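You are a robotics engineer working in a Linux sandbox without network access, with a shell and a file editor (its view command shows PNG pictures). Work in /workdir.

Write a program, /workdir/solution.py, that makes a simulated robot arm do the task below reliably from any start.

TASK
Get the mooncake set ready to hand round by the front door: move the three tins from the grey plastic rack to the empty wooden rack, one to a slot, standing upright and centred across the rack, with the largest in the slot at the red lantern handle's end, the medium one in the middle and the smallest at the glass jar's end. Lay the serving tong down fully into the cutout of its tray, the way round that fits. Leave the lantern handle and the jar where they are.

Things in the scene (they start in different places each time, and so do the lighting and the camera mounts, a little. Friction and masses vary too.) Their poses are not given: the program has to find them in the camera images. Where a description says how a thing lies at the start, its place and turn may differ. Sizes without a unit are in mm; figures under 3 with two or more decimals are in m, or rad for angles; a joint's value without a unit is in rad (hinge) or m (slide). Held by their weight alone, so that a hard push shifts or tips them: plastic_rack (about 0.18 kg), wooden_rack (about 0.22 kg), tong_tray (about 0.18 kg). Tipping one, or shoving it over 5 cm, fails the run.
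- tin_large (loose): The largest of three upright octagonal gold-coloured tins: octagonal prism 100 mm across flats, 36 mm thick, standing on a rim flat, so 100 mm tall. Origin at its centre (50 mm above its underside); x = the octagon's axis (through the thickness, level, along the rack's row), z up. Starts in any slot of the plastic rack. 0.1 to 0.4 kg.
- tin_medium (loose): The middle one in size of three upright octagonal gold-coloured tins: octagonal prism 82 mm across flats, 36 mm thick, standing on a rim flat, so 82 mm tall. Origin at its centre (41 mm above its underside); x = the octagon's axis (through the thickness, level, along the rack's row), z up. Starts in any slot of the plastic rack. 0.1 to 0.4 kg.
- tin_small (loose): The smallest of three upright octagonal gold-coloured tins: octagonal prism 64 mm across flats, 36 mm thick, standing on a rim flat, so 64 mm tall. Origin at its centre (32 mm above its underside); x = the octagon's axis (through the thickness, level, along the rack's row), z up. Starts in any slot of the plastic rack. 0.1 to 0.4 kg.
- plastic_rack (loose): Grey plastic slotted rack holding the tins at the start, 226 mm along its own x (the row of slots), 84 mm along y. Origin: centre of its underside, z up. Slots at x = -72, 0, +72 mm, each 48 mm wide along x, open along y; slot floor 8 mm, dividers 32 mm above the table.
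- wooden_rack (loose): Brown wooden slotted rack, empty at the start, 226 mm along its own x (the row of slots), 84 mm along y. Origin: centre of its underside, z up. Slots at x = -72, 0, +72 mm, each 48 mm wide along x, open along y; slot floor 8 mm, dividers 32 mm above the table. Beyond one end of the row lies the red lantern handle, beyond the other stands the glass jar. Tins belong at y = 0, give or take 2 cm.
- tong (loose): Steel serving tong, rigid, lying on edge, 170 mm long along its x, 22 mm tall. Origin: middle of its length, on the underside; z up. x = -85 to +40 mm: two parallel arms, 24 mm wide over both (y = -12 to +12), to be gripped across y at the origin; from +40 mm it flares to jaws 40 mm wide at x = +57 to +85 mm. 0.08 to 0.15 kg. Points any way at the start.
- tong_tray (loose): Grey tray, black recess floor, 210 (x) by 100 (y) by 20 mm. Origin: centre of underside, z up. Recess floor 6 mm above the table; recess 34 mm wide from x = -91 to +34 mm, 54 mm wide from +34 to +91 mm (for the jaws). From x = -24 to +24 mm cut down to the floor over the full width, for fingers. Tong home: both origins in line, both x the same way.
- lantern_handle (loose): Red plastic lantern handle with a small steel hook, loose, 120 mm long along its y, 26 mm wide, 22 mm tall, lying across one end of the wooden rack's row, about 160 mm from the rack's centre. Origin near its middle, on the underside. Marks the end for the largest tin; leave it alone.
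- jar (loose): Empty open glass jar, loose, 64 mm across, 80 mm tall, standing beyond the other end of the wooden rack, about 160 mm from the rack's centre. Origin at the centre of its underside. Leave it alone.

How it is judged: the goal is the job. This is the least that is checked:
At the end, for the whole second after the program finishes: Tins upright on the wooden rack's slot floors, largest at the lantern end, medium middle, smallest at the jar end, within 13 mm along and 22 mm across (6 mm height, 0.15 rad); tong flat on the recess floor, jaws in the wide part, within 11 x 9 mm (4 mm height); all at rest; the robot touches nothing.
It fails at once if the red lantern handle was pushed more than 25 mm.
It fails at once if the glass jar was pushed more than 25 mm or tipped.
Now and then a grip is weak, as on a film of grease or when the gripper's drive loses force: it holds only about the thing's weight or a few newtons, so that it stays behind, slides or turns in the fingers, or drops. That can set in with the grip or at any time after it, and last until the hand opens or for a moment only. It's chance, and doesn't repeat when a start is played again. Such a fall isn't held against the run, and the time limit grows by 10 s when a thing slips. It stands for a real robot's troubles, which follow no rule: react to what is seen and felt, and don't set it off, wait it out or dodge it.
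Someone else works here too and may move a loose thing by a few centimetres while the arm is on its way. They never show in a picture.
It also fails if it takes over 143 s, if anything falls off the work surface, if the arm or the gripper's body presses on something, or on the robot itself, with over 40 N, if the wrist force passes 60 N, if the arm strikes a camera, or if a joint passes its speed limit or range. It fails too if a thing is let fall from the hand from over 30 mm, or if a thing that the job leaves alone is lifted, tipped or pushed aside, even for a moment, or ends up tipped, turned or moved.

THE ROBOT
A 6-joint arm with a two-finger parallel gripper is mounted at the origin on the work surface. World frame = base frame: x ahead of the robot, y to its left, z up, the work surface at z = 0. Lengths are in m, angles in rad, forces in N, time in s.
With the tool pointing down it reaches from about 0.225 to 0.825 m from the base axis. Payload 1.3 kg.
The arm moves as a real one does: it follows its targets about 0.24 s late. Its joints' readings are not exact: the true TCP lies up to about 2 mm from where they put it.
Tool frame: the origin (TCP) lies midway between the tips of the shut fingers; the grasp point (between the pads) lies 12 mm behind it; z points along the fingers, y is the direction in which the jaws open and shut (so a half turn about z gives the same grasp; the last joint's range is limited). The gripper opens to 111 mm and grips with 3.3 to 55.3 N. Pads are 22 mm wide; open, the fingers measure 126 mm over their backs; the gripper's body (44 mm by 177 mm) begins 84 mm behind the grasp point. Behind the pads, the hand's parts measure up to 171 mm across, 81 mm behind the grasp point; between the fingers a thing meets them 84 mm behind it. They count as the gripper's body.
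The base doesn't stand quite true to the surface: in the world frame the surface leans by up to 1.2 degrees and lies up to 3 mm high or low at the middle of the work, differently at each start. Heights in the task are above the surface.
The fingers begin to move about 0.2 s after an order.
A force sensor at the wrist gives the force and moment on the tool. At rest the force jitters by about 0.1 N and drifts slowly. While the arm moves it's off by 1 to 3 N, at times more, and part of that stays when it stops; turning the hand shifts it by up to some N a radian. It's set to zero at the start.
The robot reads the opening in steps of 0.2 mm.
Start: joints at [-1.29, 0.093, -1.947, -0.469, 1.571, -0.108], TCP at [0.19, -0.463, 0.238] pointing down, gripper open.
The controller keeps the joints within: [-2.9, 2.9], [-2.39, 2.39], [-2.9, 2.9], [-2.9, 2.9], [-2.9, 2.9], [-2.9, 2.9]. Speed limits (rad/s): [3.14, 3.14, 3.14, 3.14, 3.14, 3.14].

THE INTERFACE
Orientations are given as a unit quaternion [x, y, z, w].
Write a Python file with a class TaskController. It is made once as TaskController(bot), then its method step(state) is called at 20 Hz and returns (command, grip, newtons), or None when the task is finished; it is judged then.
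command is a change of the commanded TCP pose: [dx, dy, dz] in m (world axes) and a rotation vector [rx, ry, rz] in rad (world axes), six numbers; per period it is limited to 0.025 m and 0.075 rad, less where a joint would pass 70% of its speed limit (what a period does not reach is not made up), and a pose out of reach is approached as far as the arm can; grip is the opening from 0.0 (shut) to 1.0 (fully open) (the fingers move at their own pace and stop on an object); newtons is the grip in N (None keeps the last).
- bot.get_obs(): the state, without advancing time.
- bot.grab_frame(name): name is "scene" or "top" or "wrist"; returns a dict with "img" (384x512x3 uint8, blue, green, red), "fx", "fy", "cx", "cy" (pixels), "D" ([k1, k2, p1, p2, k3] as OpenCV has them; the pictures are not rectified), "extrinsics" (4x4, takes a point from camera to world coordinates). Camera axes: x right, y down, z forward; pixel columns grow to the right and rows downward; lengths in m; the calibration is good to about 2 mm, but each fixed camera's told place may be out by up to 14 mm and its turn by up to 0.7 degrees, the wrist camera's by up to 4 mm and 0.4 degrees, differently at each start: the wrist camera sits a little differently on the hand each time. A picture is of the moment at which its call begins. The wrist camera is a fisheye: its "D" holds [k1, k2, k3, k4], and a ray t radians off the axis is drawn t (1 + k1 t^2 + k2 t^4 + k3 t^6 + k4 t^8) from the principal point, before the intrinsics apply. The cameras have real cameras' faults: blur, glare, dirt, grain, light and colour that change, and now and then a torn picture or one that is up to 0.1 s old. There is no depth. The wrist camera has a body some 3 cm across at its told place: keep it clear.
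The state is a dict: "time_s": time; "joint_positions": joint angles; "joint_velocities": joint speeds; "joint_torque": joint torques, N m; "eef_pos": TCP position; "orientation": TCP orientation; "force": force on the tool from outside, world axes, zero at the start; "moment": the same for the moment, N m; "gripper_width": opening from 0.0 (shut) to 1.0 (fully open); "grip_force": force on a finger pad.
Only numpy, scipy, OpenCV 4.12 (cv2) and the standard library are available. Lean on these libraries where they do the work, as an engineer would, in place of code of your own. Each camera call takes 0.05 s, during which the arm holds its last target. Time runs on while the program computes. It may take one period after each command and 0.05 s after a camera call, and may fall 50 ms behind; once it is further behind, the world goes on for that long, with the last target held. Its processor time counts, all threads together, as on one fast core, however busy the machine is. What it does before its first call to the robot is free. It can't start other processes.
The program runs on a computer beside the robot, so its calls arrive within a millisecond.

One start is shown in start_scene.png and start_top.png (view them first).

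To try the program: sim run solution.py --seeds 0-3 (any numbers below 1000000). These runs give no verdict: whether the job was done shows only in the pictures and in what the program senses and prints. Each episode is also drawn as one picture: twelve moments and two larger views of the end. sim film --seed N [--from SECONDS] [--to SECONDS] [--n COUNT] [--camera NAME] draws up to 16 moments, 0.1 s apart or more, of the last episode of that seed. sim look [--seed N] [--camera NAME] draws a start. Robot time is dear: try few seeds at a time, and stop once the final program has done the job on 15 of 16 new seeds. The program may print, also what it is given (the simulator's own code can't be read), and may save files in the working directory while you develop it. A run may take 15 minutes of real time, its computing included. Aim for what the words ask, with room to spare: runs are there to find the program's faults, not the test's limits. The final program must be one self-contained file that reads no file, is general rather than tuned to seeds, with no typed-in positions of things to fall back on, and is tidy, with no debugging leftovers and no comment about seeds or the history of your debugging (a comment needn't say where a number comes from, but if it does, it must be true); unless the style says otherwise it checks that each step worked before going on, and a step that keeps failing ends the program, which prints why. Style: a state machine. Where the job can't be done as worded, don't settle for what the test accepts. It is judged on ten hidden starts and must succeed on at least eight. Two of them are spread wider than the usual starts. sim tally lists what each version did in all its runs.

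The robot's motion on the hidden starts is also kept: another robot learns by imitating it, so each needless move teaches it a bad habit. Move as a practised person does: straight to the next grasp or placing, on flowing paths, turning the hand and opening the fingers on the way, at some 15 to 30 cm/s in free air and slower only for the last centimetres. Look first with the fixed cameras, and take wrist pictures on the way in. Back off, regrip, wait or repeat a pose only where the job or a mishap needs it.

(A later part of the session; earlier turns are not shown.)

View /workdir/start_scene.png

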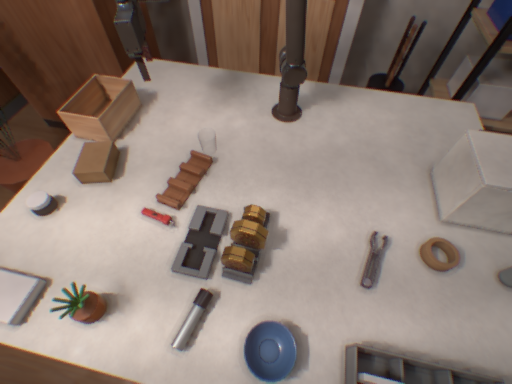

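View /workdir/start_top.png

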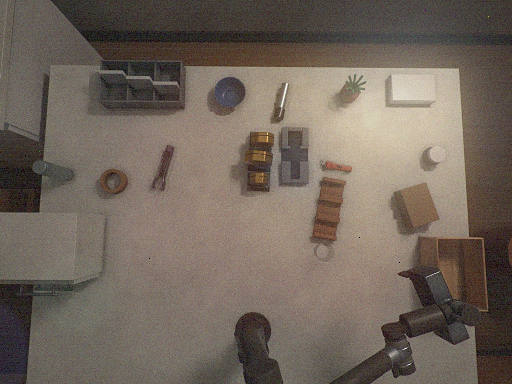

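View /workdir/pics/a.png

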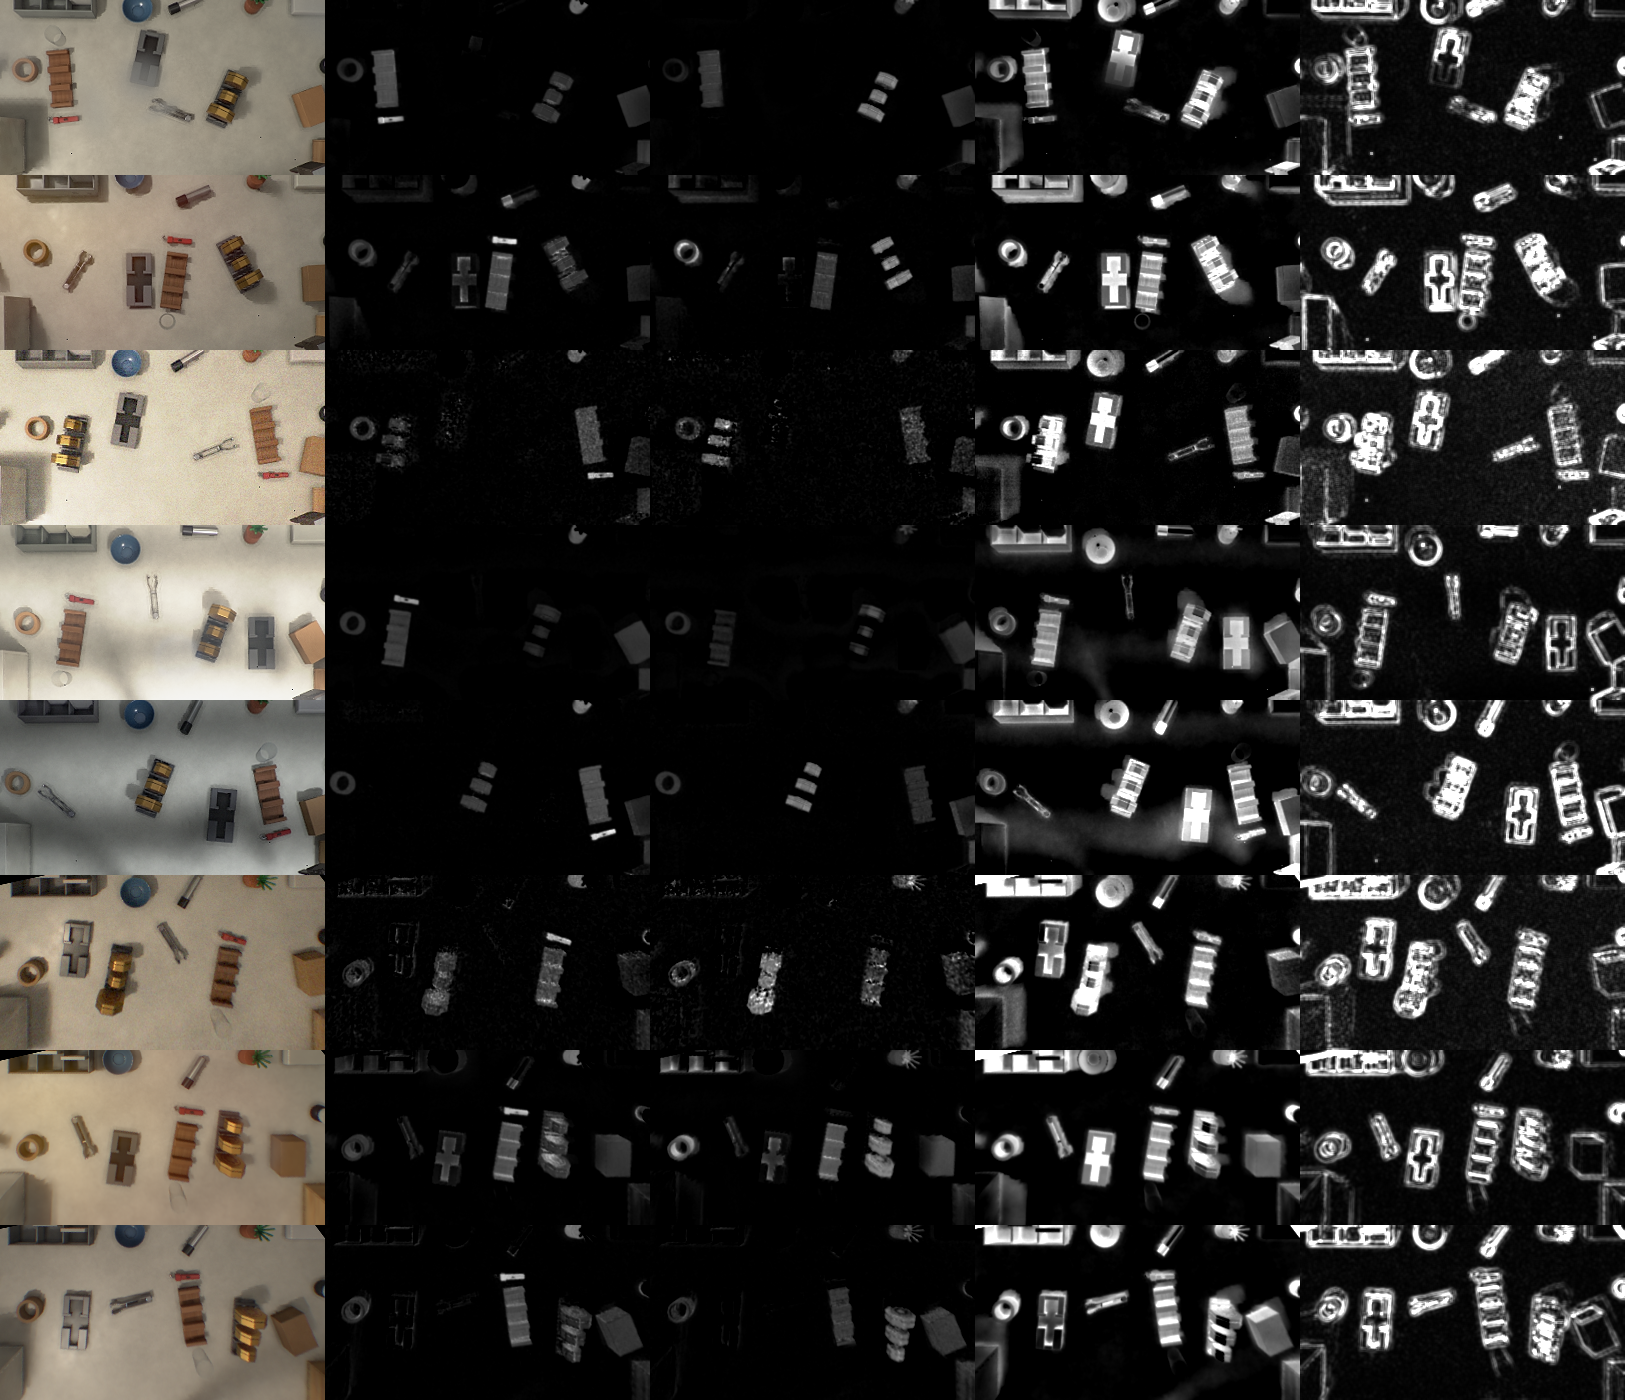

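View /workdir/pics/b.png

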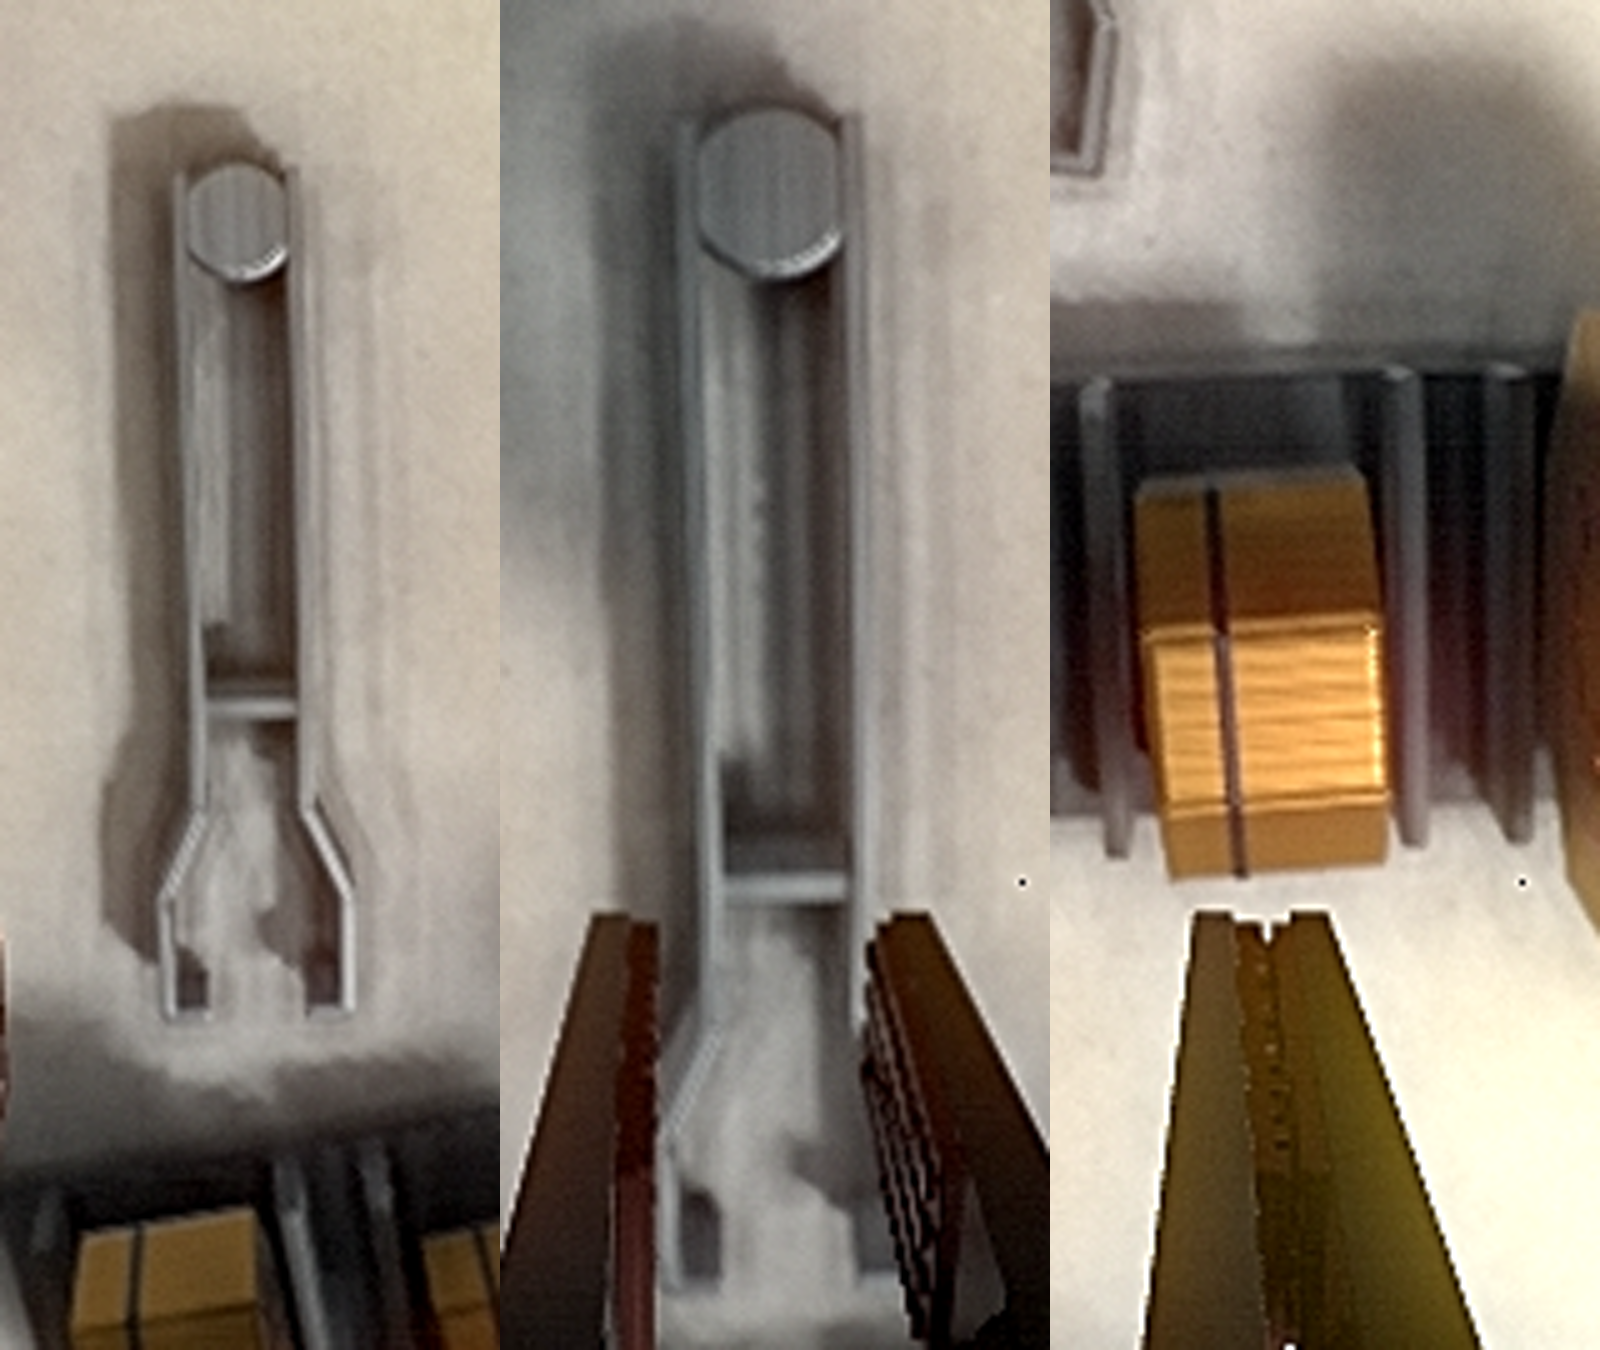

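```bash
cd /workdir; cat > parts/b_vision.py <<'E'

# ---------------------------------------------------------------- fitting models to pictures

class View:
    """One picture: its projection, and its edges."""
    LOG = np.log(np.arange(256) + 14.0).astype(np.float32)

    def __init__(self, frame, fisheye):
        self.camera = np.array(frame["extrinsics"], float)
        self.focal = np.array([frame["fx"], frame["fy"]])
        self.centre = np.array([frame["cx"], frame["cy"]])
        self.distortion = np.array(frame["D"], float)
        self.fisheye = fisheye
        self.size = np.array(frame["img"].shape[1::-1])
        self.log = cv2.GaussianBlur(cv2.LUT(frame["img"], self.LOG), (5, 5), 0.7)
        self.edge_maps = {}

    @property
    def eye(self):
        return self.camera[:3, 3]

    def project(self, points):
        local = (points - self.eye) @ self.camera[:3, :3]
        xy = local[..., :2] / np.maximum(local[..., 2:], 1e-3)
        r2 = (xy * xy).sum(-1, keepdims=True) + 1e-12
        if self.fisheye:
            t = np.arctan(np.sqrt(r2))
            xy = xy * t * np.polyval([*self.distortion[3::-1], 1], t * t) / np.sqrt(r2)
        else:
            k1, k2, p1, p2, k3 = self.distortion
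            xy = xy * (np.polyval([k3, k2, k1, 1], r2) + 2 * (xy @ [p2, p1])[..., None]) + r2 * [p2, p1]
        return xy * self.focal + self.centre

    def jacobian(self, points):
        """Pixels, and their change (n, 3, 2) with a shift of each point along the world's axes."""
        uv = self.project(points[:, None] + np.vstack([np.zeros(3), 1e-4 * np.eye(3)]))
        return uv[:, 0], (uv[:, 1:] - uv[:, :1]) / 1e-4

    def edges(self, chroma):
        """Edge strength times the cosine and sine of twice the edge's direction, sharp and blurred.

        Strength is relative to the neighbourhood's, which favours true edges over soft shadows.
        """
        if chroma not in self.edge_maps:
            mix = np.array([[1 / 3, 1 / 3, 1 / 3], [0, -0.5, 0.5], [-0.5, 0.5, 0]], np.float32)
            mix[1:] *= chroma
            image = cv2.transform(self.log, mix)
            gx, gy = (cv2.Scharr(image, -1, dx, 1 - dx, scale=1 / 32) for dx in (1, 0))
            xx, yy, xy = (cv2.transform(a * b, np.ones((1, 3), np.float32)) for a, b in ((gx, gx), (gy, gy), (gx, gy)))
            power = xx + yy
            scale = 1 / (power + 1.5 * cv2.blur(power, (7, 7)) + 3 * np.median(power[::8, ::8]) + np.float32(5e-5))
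            sharp = cv2.merge([(xx - yy) * scale, 2 * xy * scale])
            self.edge_maps[chroma] = sharp, cv2.GaussianBlur(sharp, (0, 0), 1.5 if self.fisheye else 0.7)
        return self.edge_maps[chroma]

    def visible(self, model, T, others):
        """World points and tangents of the model's edges that neither it nor the others hide."""
        seen = np.flatnonzero(~model.blocks(apply(np.linalg.inv(T), self.eye), model.points))
        points = apply(T, model.points[seen])
        keep = (np.abs(self.project(points) - self.size / 2) < self.size / 2 - 4).all(1)
        for other, T_other in others:
            inverse = np.linalg.inv(T_other)
            keep &= ~other.blocks(apply(inverse, self.eye), apply(inverse, points), grow=1 * MM)
        return points[keep], model.tangents[seen][keep] @ T[:3, :3].T


def sample(image, u, v, interpolation=cv2.INTER_LINEAR):
    return cv2.remap(image, u.astype(np.float32, copy=False), v.astype(np.float32, copy=False), interpolation)


def edge_normals(jacobian, tangents):
    """Each edge's normal in the picture, and the cosine and sine of twice its direction."""
    t = unit(np.einsum("nij,ni->nj", jacobian, tangents))
    normal = np.c_[-t[:, 1], t[:, 0]]
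    return normal, np.c_[normal[:, 0] ** 2 - normal[:, 1] ** 2, 2 * normal[:, 0] * normal[:, 1]].astype(np.float32)


def search(view, model, T, others, reach, turn, count=3):
    """The likeliest poses among those up to `reach` from T along the table and `turn` about the vertical."""
    points, tangents = view.visible(model, T, others)
    if len(points) < 15:
        return []
    chosen = np.random.default_rng(0).permutation(len(points))[:130]
    points, tangents = points[chosen], tangents[chosen]
    step = 3 * MM
    axis = np.arange(-round(reach / step), round(reach / step) + 1) * step
    shifts = np.array([[1, x, y] for x in axis for y in axis], np.float32)
    yaws = np.linspace(-turn, turn, 2 * round(turn * model.radius / (2 * step)) + 1)
    field = view.edges(model.chroma)[1]
    scores = []
    for yaw in yaws:
        moved = nudged(T, turn=(0, 0, yaw)) @ np.linalg.inv(T)
        uv, jacobian = view.jacobian(apply(moved, points))
        doubled = edge_normals(jacobian, tangents @ moved[:3, :3].T)[1]
        linear = np.stack([uv, jacobian[:, 0], jacobian[:, 1]]).astype(np.float32)
        found = sample(field, shifts @ linear[..., 0], shifts @ linear[..., 1], cv2.INTER_NEAREST)
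        scores.append(found.reshape(len(shifts), -1) @ doubled.ravel())
    scores = np.array(scores).reshape(len(yaws), len(axis), len(axis))
    best = []
    for _ in range(count):
        k, i, j = np.unravel_index(scores.argmax(), scores.shape)
        best.append(nudged(T, (axis[i], axis[j], 0), (0, 0, yaws[k])))
        scores[max(k - 2, 0):k + 3, max(i - 1, 0):i + 2, max(j - 1, 0):j + 2] = -np.inf
    return best


def refine(view, model, T, others, freedom, axes=np.eye(3)):
    """Pulls the model's edges on to the picture's; returns the pose and how well the edges then agree.

    `freedom` is how far T may be out (three shifts, three turns) along the columns of `axes`.
    """
    points, tangents = view.visible(model, T, others)
    if len(points) < 15:
        return T, 0.0
    field = view.edges(model.chroma)[0]
    offsets = np.arange(-7, 7.1, 0.5, dtype=np.float32)
    freedom = np.asarray(freedom, float)
    total = np.zeros(6)
    for blurs in ((2.5, 2.5, 1.8, 1.8) if view.fisheye else (1.2, 1.2), (1.3, 1.0, 1.0, 0.8, 0.8)):
        uv, jacobian = view.jacobian(points)
        normal, doubled = edge_normals(jacobian, tangents)
        found = sample(field, uv[:, :1] + normal[:, :1] * offsets, uv[:, 1:] + normal[:, 1:] * offsets)
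        profile = np.einsum("nkc,nc->nk", found, doubled)
        strength = np.maximum(profile, 0) ** 2
        gradient = np.einsum("nij,nj->ni", jacobian, normal)
        A = np.c_[gradient @ axes, np.cross(points - T[:3, 3], gradient) @ axes] * freedom
        delta = np.zeros(6)
        for blur in blurs:
            near = strength * np.exp(-0.5 * ((offsets - (A @ delta)[:, None]) / blur) ** 2)
            mass = near.sum(1) + 1e-9
            weight = 0.2 * mass / (mass + 0.3) / blur ** 2
            delta = np.linalg.solve((A.T * weight) @ A + np.eye(6), A.T @ (weight * (near @ offsets) / mass) - total)
        total += delta
        new = nudged(T, axes @ (delta * freedom)[:3], axes @ (delta * freedom)[3:])
        moved = new @ np.linalg.inv(T)
        points, tangents, T = apply(moved, points), tangents @ moved[:3, :3].T, new
    at_edge = np.abs(offsets - (A @ delta)[:, None]) < (1.0 if view.fisheye else 0.5)
    return T, float(((profile * at_edge).sum(1) / np.maximum(at_edge.sum(1), 1)).sum() / (len(points) + 10))


def resting(height):
    """The freedom of a thing that rests on a surface whose height is known to within `height`."""
    return 20 * MM, 20 * MM, height, 0.0, 0.0, 0.2


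def best_fit(view, model, T, others, reach, turn, height, count=3):
    fits = [refine(view, model, guess, others, resting(height))
            for guess in search(view, model, T, others, reach, turn, count)]
    return max(fits, key=lambda fit: fit[1], default=(T, 0.0))

E
cat > dev/lib.py <<'E'
import glob,pickle,time,sys,os
src=''.join(open(f).read() for f in sorted(glob.glob('/workdir/parts/*.py')))
open('/workdir/solution.py','w').write(src)
sys.path.insert(0,'/workdir')
from solution import *
np.set_printoptions(precision=4,suppress=True,linewidth=170)
def load(n): return pickle.load(open(f'/workdir/data/{n}.pkl','rb'))
def tool(st):
    T=np.eye(4);T[:3,:3]=Rotation.from_quat(st['orientation']).as_matrix();T[:3,3]=st['eef_pos'];return T
def show(T): return np.r_[T[:3,3]*1000,np.degrees(yaw_of(T))].round(1)
def bright(img): return np.clip(img*min(3,150/np.median(img)),0,255).astype('u1')
def draw(img,view,items,k=2,others=()):
    im=cv2.resize(bright(img),None,fx=k,fy=k,interpolation=cv2.INTER_CUBIC)
    for m,T in items:
        p,t=view.visible(m,T,[o for o in list(items)+list(others) if o[1] is not T])
        for u,v in view.project(p): cv2.circle(im,(int((u+.5)*k),int((v+.5)*k)),1,(0,255,0),-1 )
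    return im
def grid(ims,n):
    ims=list(ims)+[ims[0]*0]*(-len(ims)%n)
    return np.vstack([np.hstack(ims[i:i+n]) for i in range(0,len(ims),n)])
E
cat > dev/t1.py <<'E'
from lib import *
ims=[]
for s in range(12):
    f=load(f'start_{s}')['wrist'][0]; ims.append(cv2.resize(bright(f['img'])[215:365,80:480],None,fx=1.5,fy=1.5))
cv2.imwrite('pics/a.png',grid(ims,3))
log,fr=load('survey_1')
ims=[]
for i,n,T in [(0,TRAY,level(.615,-.265,0,0)),(1,TRAY,level(.615,-.265,0,0)),(2,WOOD,level(.51,-.085,0,0)),(3,WOOD,level(.51,-.085,0,0)),(4,TONG,level(.56,.225,0,1.95)),(5,TONG,level(.56,.225,0,1.95)),(6,'small tin',level(.44,.35,.04,.5)),(7,'small tin',level(.44,.35,.04,.5))]:
    t=time.time(); v=View(fr[i][1],True); v.edges(MODELS[n].chroma); t1=time.time()
    T,q=best_fit(v,MODELS[n],T,[],.045,.25,.008); print(n,show(T),q,t1-t,time.time()-t1,len(MODELS[n].points))
    ims.append(draw(fr[i][1]['img'],v,[(MODELS[n],T)],3)[100:950,330:1250])
cv2.imwrite('pics/b.png',grid(ims[1::2],2))
E
python3 dev/t1.py
```

View /workdir/pics/a.png

View /workdir/pics/b.png

```text
tray [ 616.9 -274.9   -1.4    1. ] 0.41198716974955657 0.025316715240478516 0.05945134162902832 431
tray [ 617.  -275.4   -1.1    1. ] 0.3593811499616036 0.03044867515563965 0.033516645431518555 431
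wooden rack [521.6 -99.4  -3.3  -2.3] 0.32687458341311226 0.020677566528320312 0.03567767143249512 444
wooden rack [521.2 -99.6  -3.5  -2.3] 0.29357992279041994 0.01943206787109375 0.03212380409240723 444
tong [572.3 205.1  -0.1 115. ] 0.21341609099501932 0.022347688674926758 0.030225038528442383 492
tong [565.9 209.1  -4.3 112.1] 0.25228366872020574 0.026375532150268555 0.05074739456176758 492
small tin [449.3 336.8  39.1  34.7] 0.3033402652420976 0.03230738639831543 0.025298118591308594 184
small tin [449.3 336.5  39.   34.7] 0.31464012628337285 0.02726149559020996 0.026279449462890625 184
```

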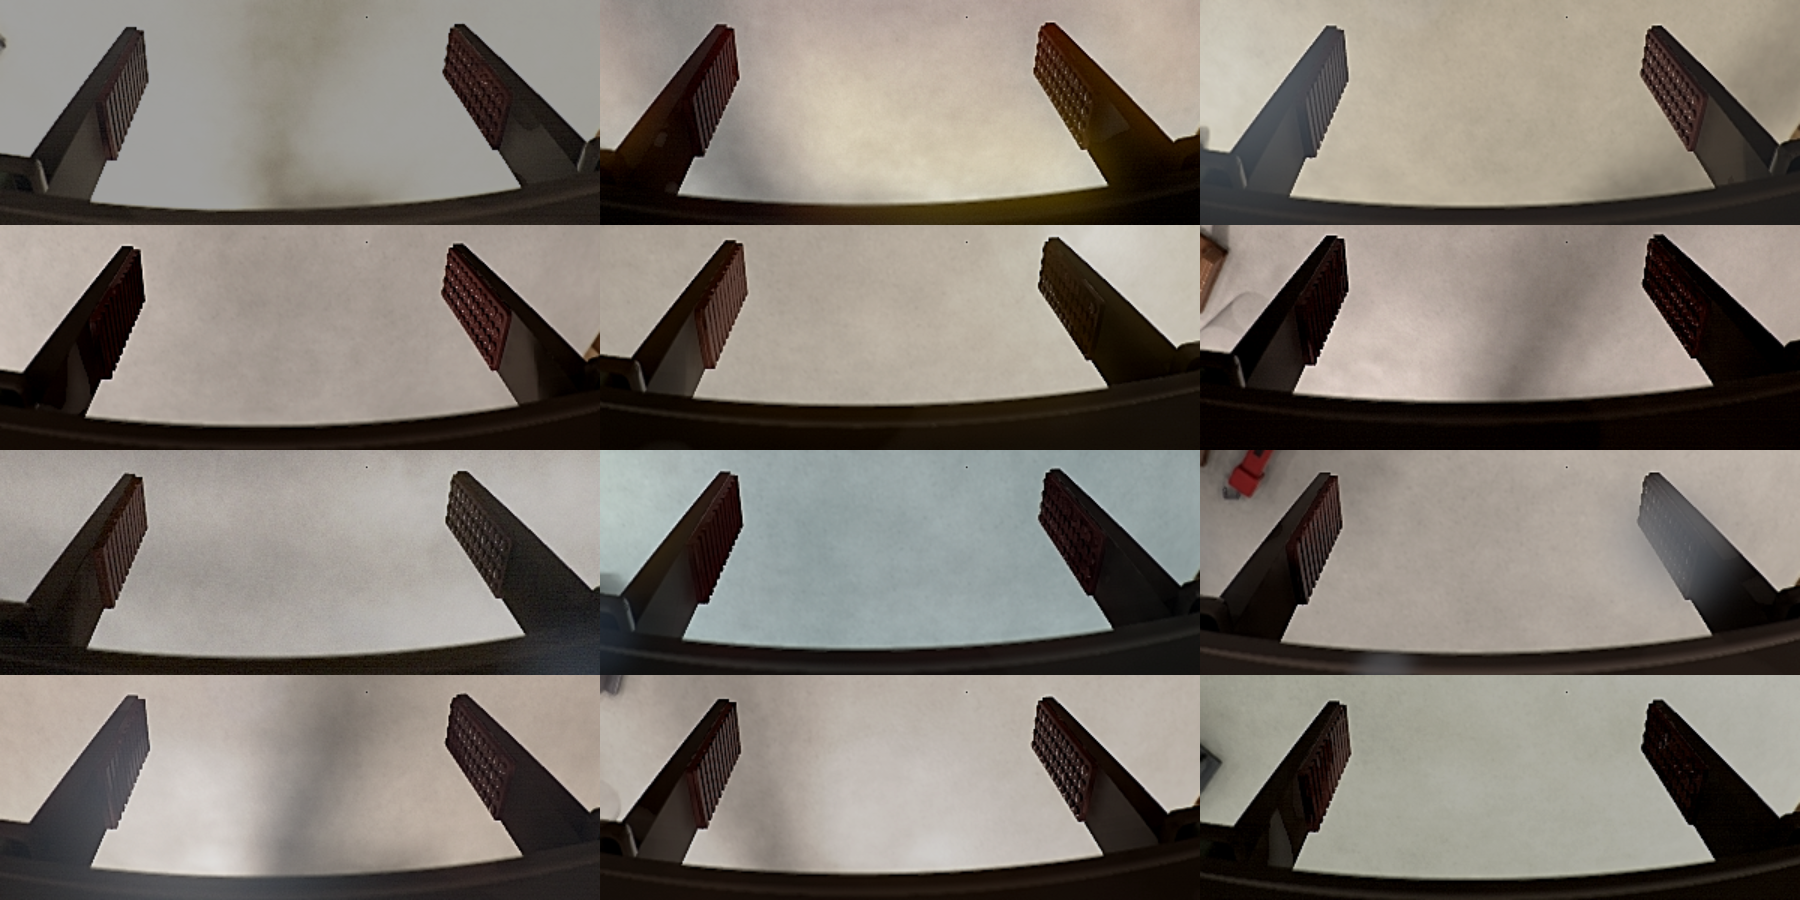

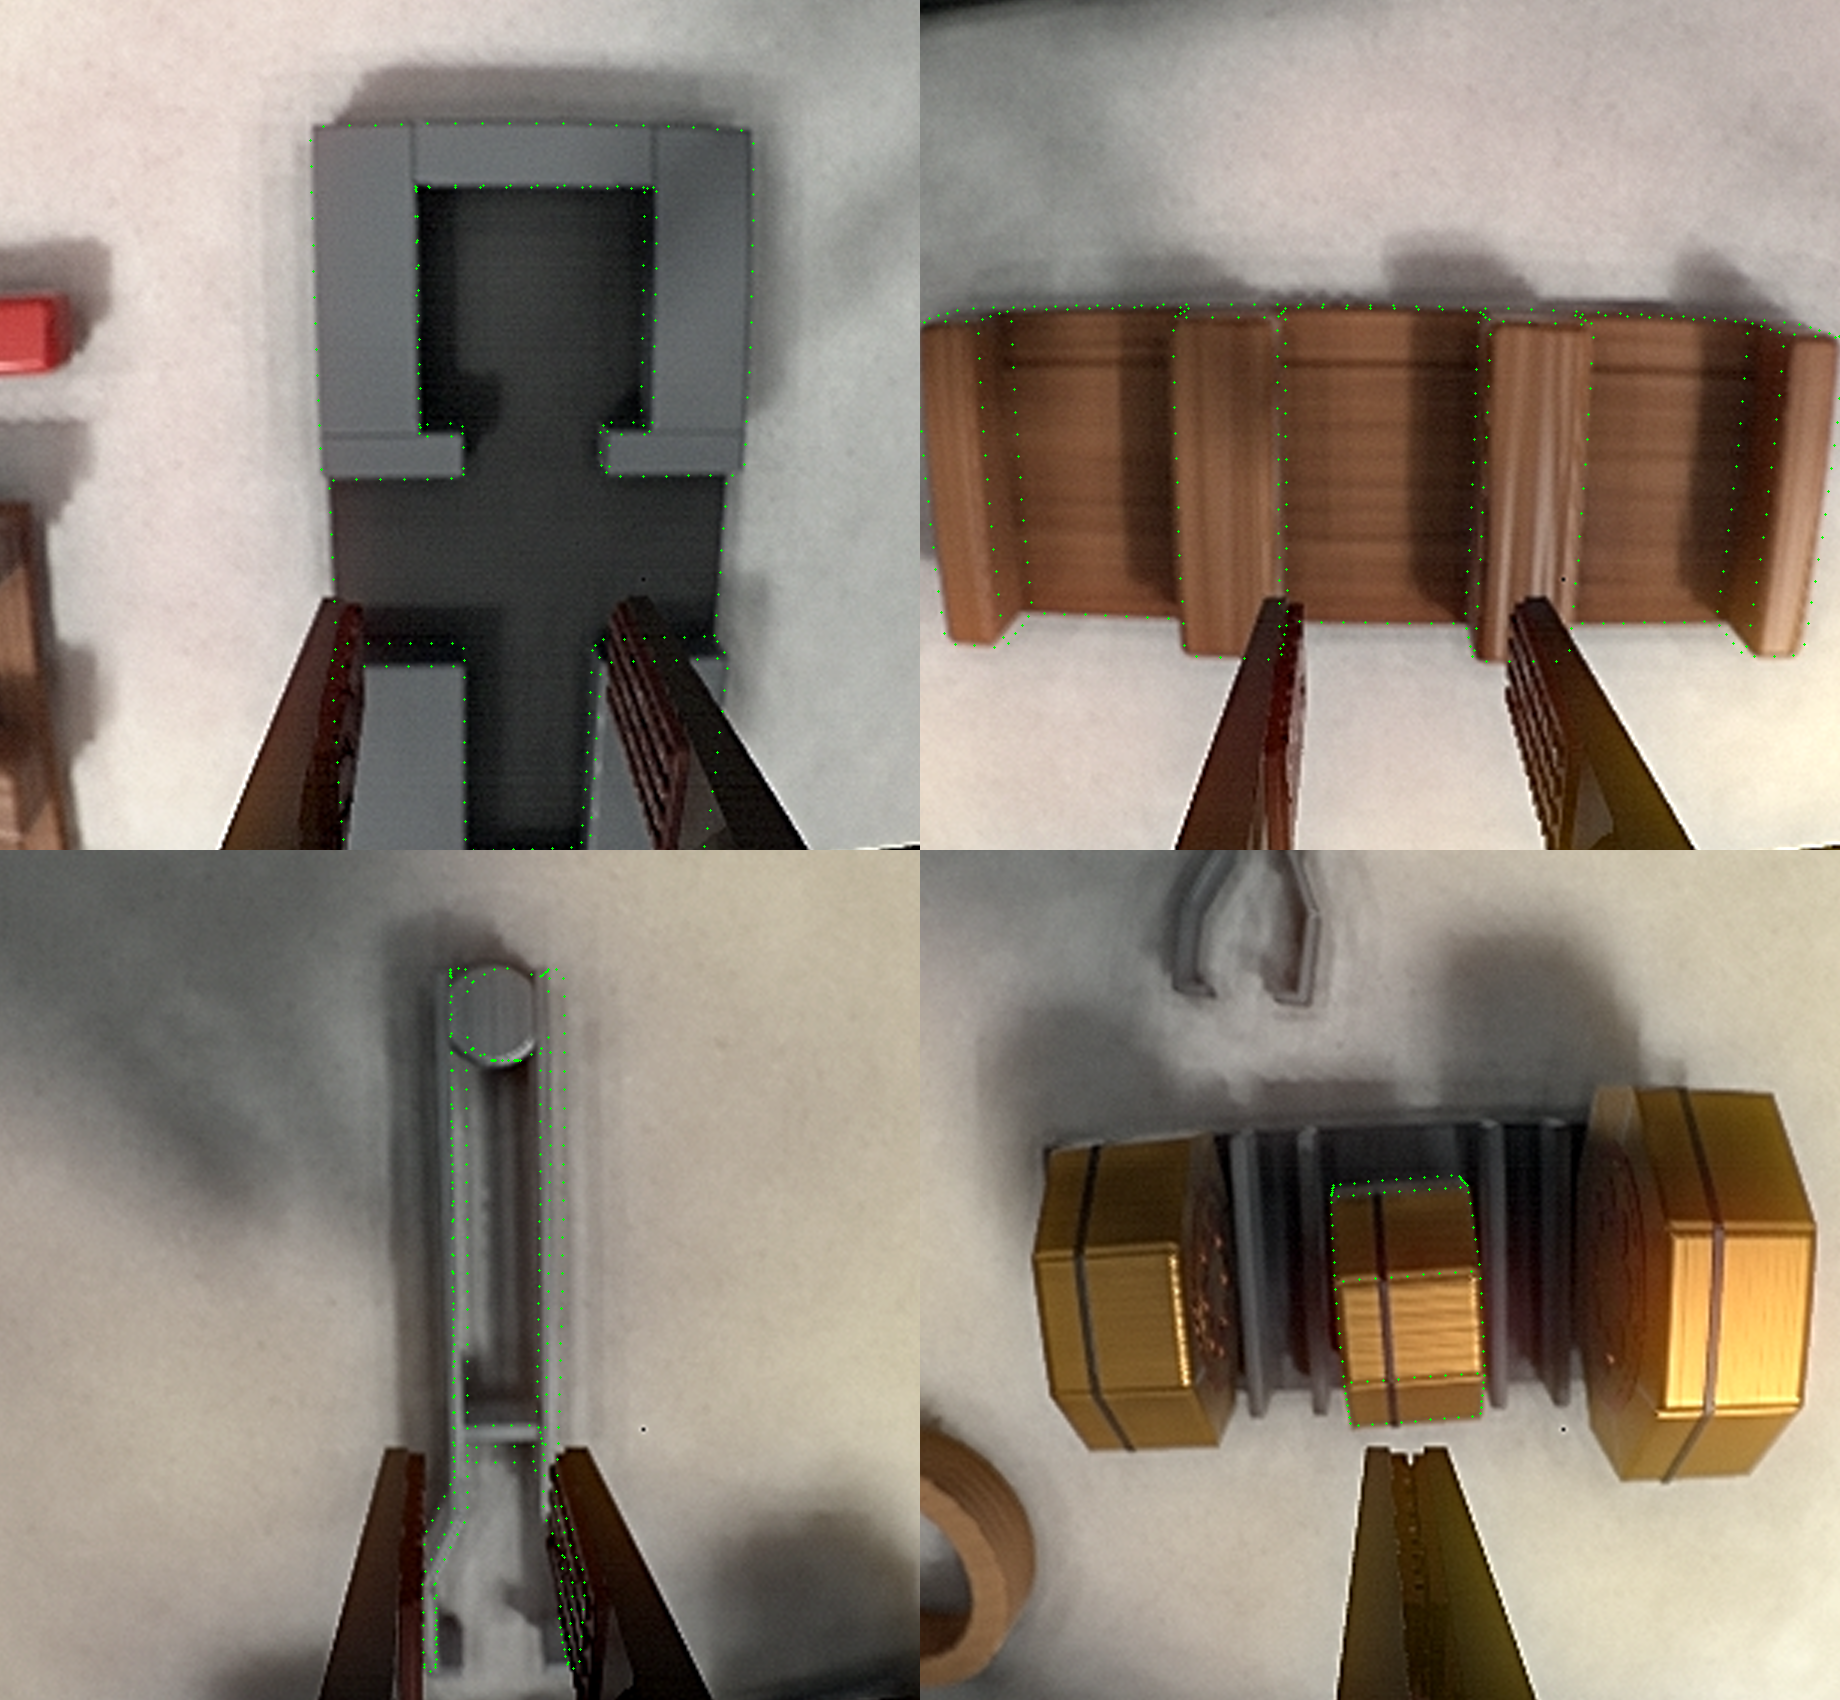

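```bash
cd /workdir; cat > dev/t2.py <<'E'
from lib import *
fs=[load(f'start_{s}') for s in range(24)]
# mean picture, mapped on to the planes y=+-55.5 and x=+10 of the tool frame
def back(v,T,P):
    uv=v.project(apply(T,P.reshape(-1,3))).reshape(*P.shape[:2],2); return uv
d=fs[3]; v=View(d['wrist'][0],True); T=tool(d['state'])
out=[]
for d in (fs[3],fs[8]):
  img=bright(d['wrist'][0]['img'])
  v=View(d['wrist'][0],True); T=tool(d['state'])
  for s in (1,-1):
    A,Z=np.meshgrid(np.arange(-20,20,.1),np.arange(10,-70,-.1))
    for P in (np.stack([A,A*0+s*55.5,Z],-1),np.stack([A*0+10,s*(A+65),Z],-1)):
        uv=back(v,T,P*MM); im=sample(img,uv[...,0],uv[...,1],cv2.INTER_CUBIC)
        im[::100]=(0,255,0); im[:,::100]=(0,255,0); out.append(im)
cv2.imwrite('pics/a.png',grid(out,4))
E
python3 dev/t2.py
```

View /workdir/pics/a.png

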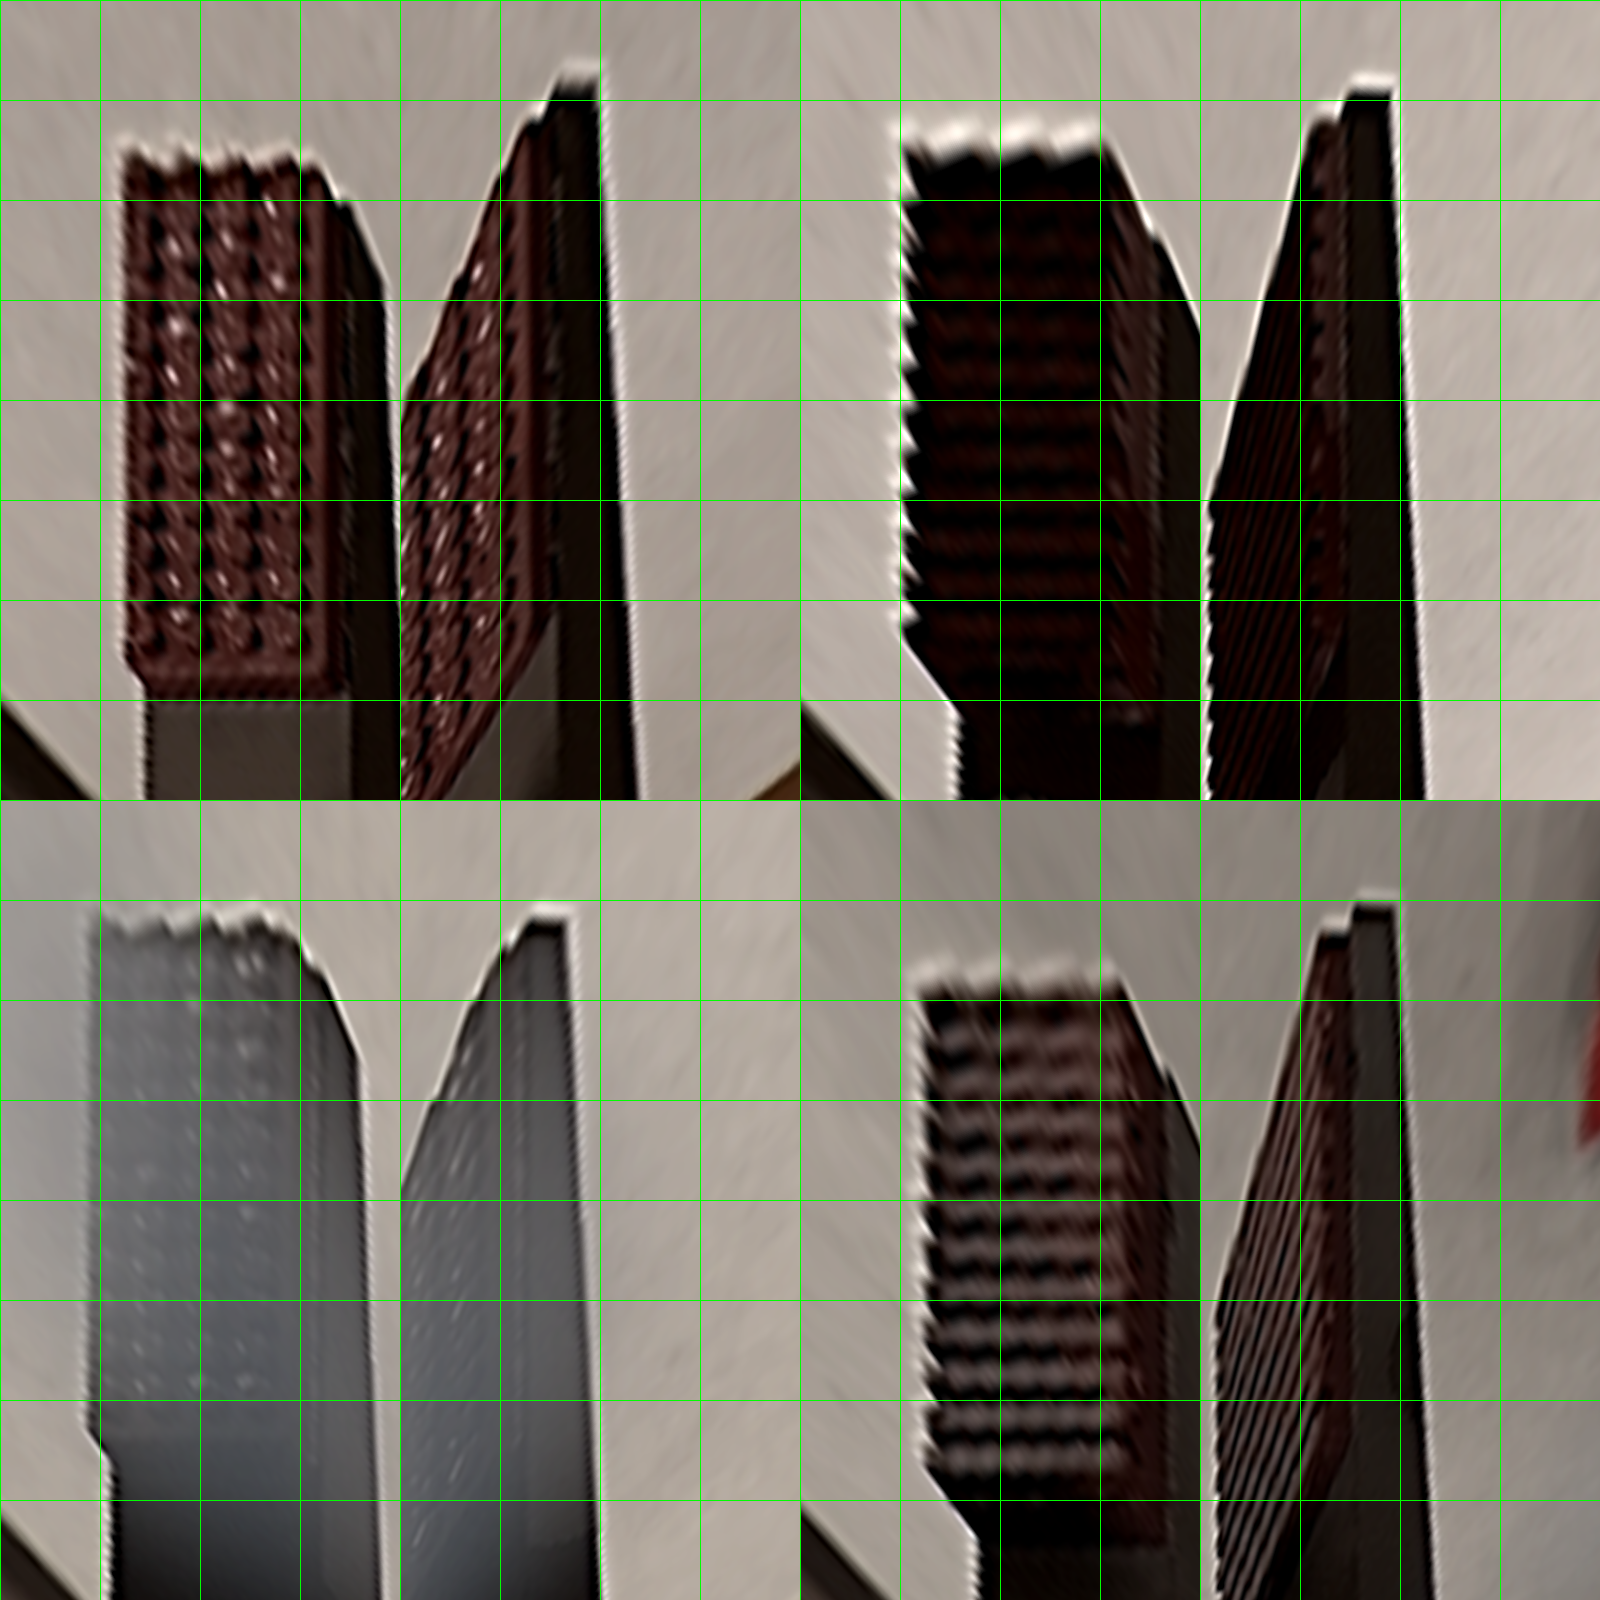

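```bash
cd /workdir; cat > dev/t3.py <<'E'
from lib import *
from scipy.optimize import minimize
fs=[load(f'start_{s}') for s in range(24)]
vs=[(View(d['wrist'][0],True),tool(d['state'])) for d in fs]
for v,T in vs:
    nom=T@np.linalg.inv(vs[3][1])@vs[3][0].camera
    v.camera=nom
def fm(p):
    a,z0,y0,b,zt,y1,sl=p
    parts=[]
    for s in (1,-1):
        out=[(s*59.5,zt),(s*59.5,-70),(s*(y1+sl),-70),(s*y1,zt)][::s]
        parts+=[box(-a,a,s*y0,s*59.5,-53,z0),prism(out,-b,b)[...,[2,0,1]]]
    return Model(parts,2*MM)
p=np.array([10.5,-2,55.5,11,0,63.3,4.])
free=(3*MM,3*MM,3*MM,0,0,0.006)
def fit(v,T,m):
    c=[refine(v,m,T@pose((x,y,0)),[],free,T[:3,:3]) for x in (-.002,.002) for y in (-.002,.002)]
    return max(c,key=lambda c:c[1])
for it in range(3):
    m=fm(p); R=[fit(v,T,m) for v,T in vs]
    D=np.array([np.r_[(np.linalg.inv(T)@r[0])[:3,3]*1000,yaw_of(np.linalg.inv(T)@r[0])*57,r[1]] for (v,T),r in zip(vs,R)])
    print(p,D.mean(0),D.std(0))
    def cost(p): 
        m=fm(p); return -np.mean([refine(v,m,r[0],[],free,T[:3,:3])[1] for (v,T),r in list(zip(vs,R))[:12]])
    if it<2:
      for k in (0,1,3,5,6,2):
        c=[(cost(p+np.eye(7)[k]*d),d) for d in (-.8,-.4,0,.4,.8)]; p[k]+=min(c)[1]
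print(D.round(2))
cv2.imwrite('pics/a.png',grid([draw(d['wrist'][0]['img'],v,[(m,r[0])],2)[430:730,160:960] for d,(v,T),r in list(zip(fs,vs,R))[:10]],2))
import cProfile
cProfile.run("for i in range(20): View(fs[0]['wrist'][0],True).edges(1.0)",sort='tottime')
E
python3 dev/t3.py | head -50
```

View /workdir/pics/a.png

```text
[10.5 -2.  55.5 11.   0.  63.3  4. ] [-0.7504 -0.0726 -0.3289  0.0434  0.2215] [1.5184 1.4427 1.3683 0.1541 0.0177]
[ 9.7 -2.8 55.9 10.2  0.  62.9  4. ] [ 0.1101  0.1653 -0.4279  0.0914  0.2638] [1.5732 1.4643 1.4673 0.1427 0.015 ]
[10.1 -2.8 56.3 10.2  0.  63.3  3.6] [-0.0917  0.2617 -0.0312  0.0754  0.2862] [1.579  1.4651 1.4529 0.1416 0.0177]
[[-1.71  1.56 -0.47 -0.23  0.28]
 [-1.09 -2.26  0.19  0.04  0.29]
 [-2.59  0.97  1.28  0.22  0.28]
 [ 0.74  0.37 -0.66 -0.15  0.31]
 [ 1.45  0.8   2.49  0.19  0.27]
 [ 3.28  1.36  2.24  0.21  0.27]
 [ 0.31  1.64 -1.87 -0.03  0.27]
 [ 0.42 -0.71  0.19 -0.14  0.29]
 [-0.52 -0.97 -0.24  0.3   0.3 ]
 [ 0.52  2.08 -0.19  0.11  0.25]
 [-1.89 -2.19  2.77 -0.11  0.31]
 [-2.68  1.77  1.79  0.24  0.27]
 [ 1.74 -0.08 -1.37 -0.01  0.29]
 [ 0.32  2.45 -1.03  0.15  0.31]
 [-1.28  1.26  0.21 -0.    0.27]
 [ 1.04 -3.37 -1.01 -0.    0.26]
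 [-1.58 -0.29 -1.5   0.18  0.26]
 [ 2.72 -0.31 -1.3   0.25  0.3 ]
 [-1.9   0.96 -1.85  0.17  0.29]
 [-0.56 -1.79  0.79  0.16  0.31]
 [ 0.58  0.57 -0.54 -0.02  0.31]
 [ 1.81  0.66 -0.15  0.15  0.28]
 [-0.91  1.    2.01 -0.03  0.31]
 [-0.42  0.77 -2.51  0.14  0.28]]
         1483 function calls in 0.198 seconds

   Ordered by: internal time

   ncalls  tottime  percall  cumtime  percall filename:lineno(function)
       40    0.072    0.002    0.072    0.002 {GaussianBlur}
       40    0.025    0.001    0.025    0.001 {Scharr}
       20    0.023    0.001    0.023    0.001 {LUT}
       80    0.022    0.000    0.022    0.000 {transform}
       80    0.016    0.000    0.032    0.000 solution.py:206(<genexpr>)
       20    0.015    0.001    0.152    0.008 solution.py:196(edges)
       20    0.010    0.001    0.010    0.001 {blur}
       20    0.005    0.000    0.005    0.000 {merge}
       20    0.001    0.000    0.001    0.000 {method 'partition' of 'numpy.ndarray' objects}
       20    0.001    0.000    0.006    0.000 _function_base_impl.py:4025(_median)
       60    0.001    0.000    0.001    0.000 numeric.py:171(ones)
       20    0.001    0.000    0.001    0.000 _methods.py:117(_mean)
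      120    0.001    0.000    0.001    0.000 {built-in method numpy.array}
        1    0.001    0.001    0.197    0.197 <string>:1(<module>)
       40    0.001    0.000    0.001    0.000 {method 'reduce' of 'numpy.ufunc' objects}
       20    0.000    0.000    0.001    0.000 _utils_impl.py:650(_median_nancheck)
       20    0.000    0.000    0.044    0.002 solution.py:165(__init__)
       20    0.000    0.000    0.000    0.000 {method 'flatten' of 'numpy.ndarray' objects}
```

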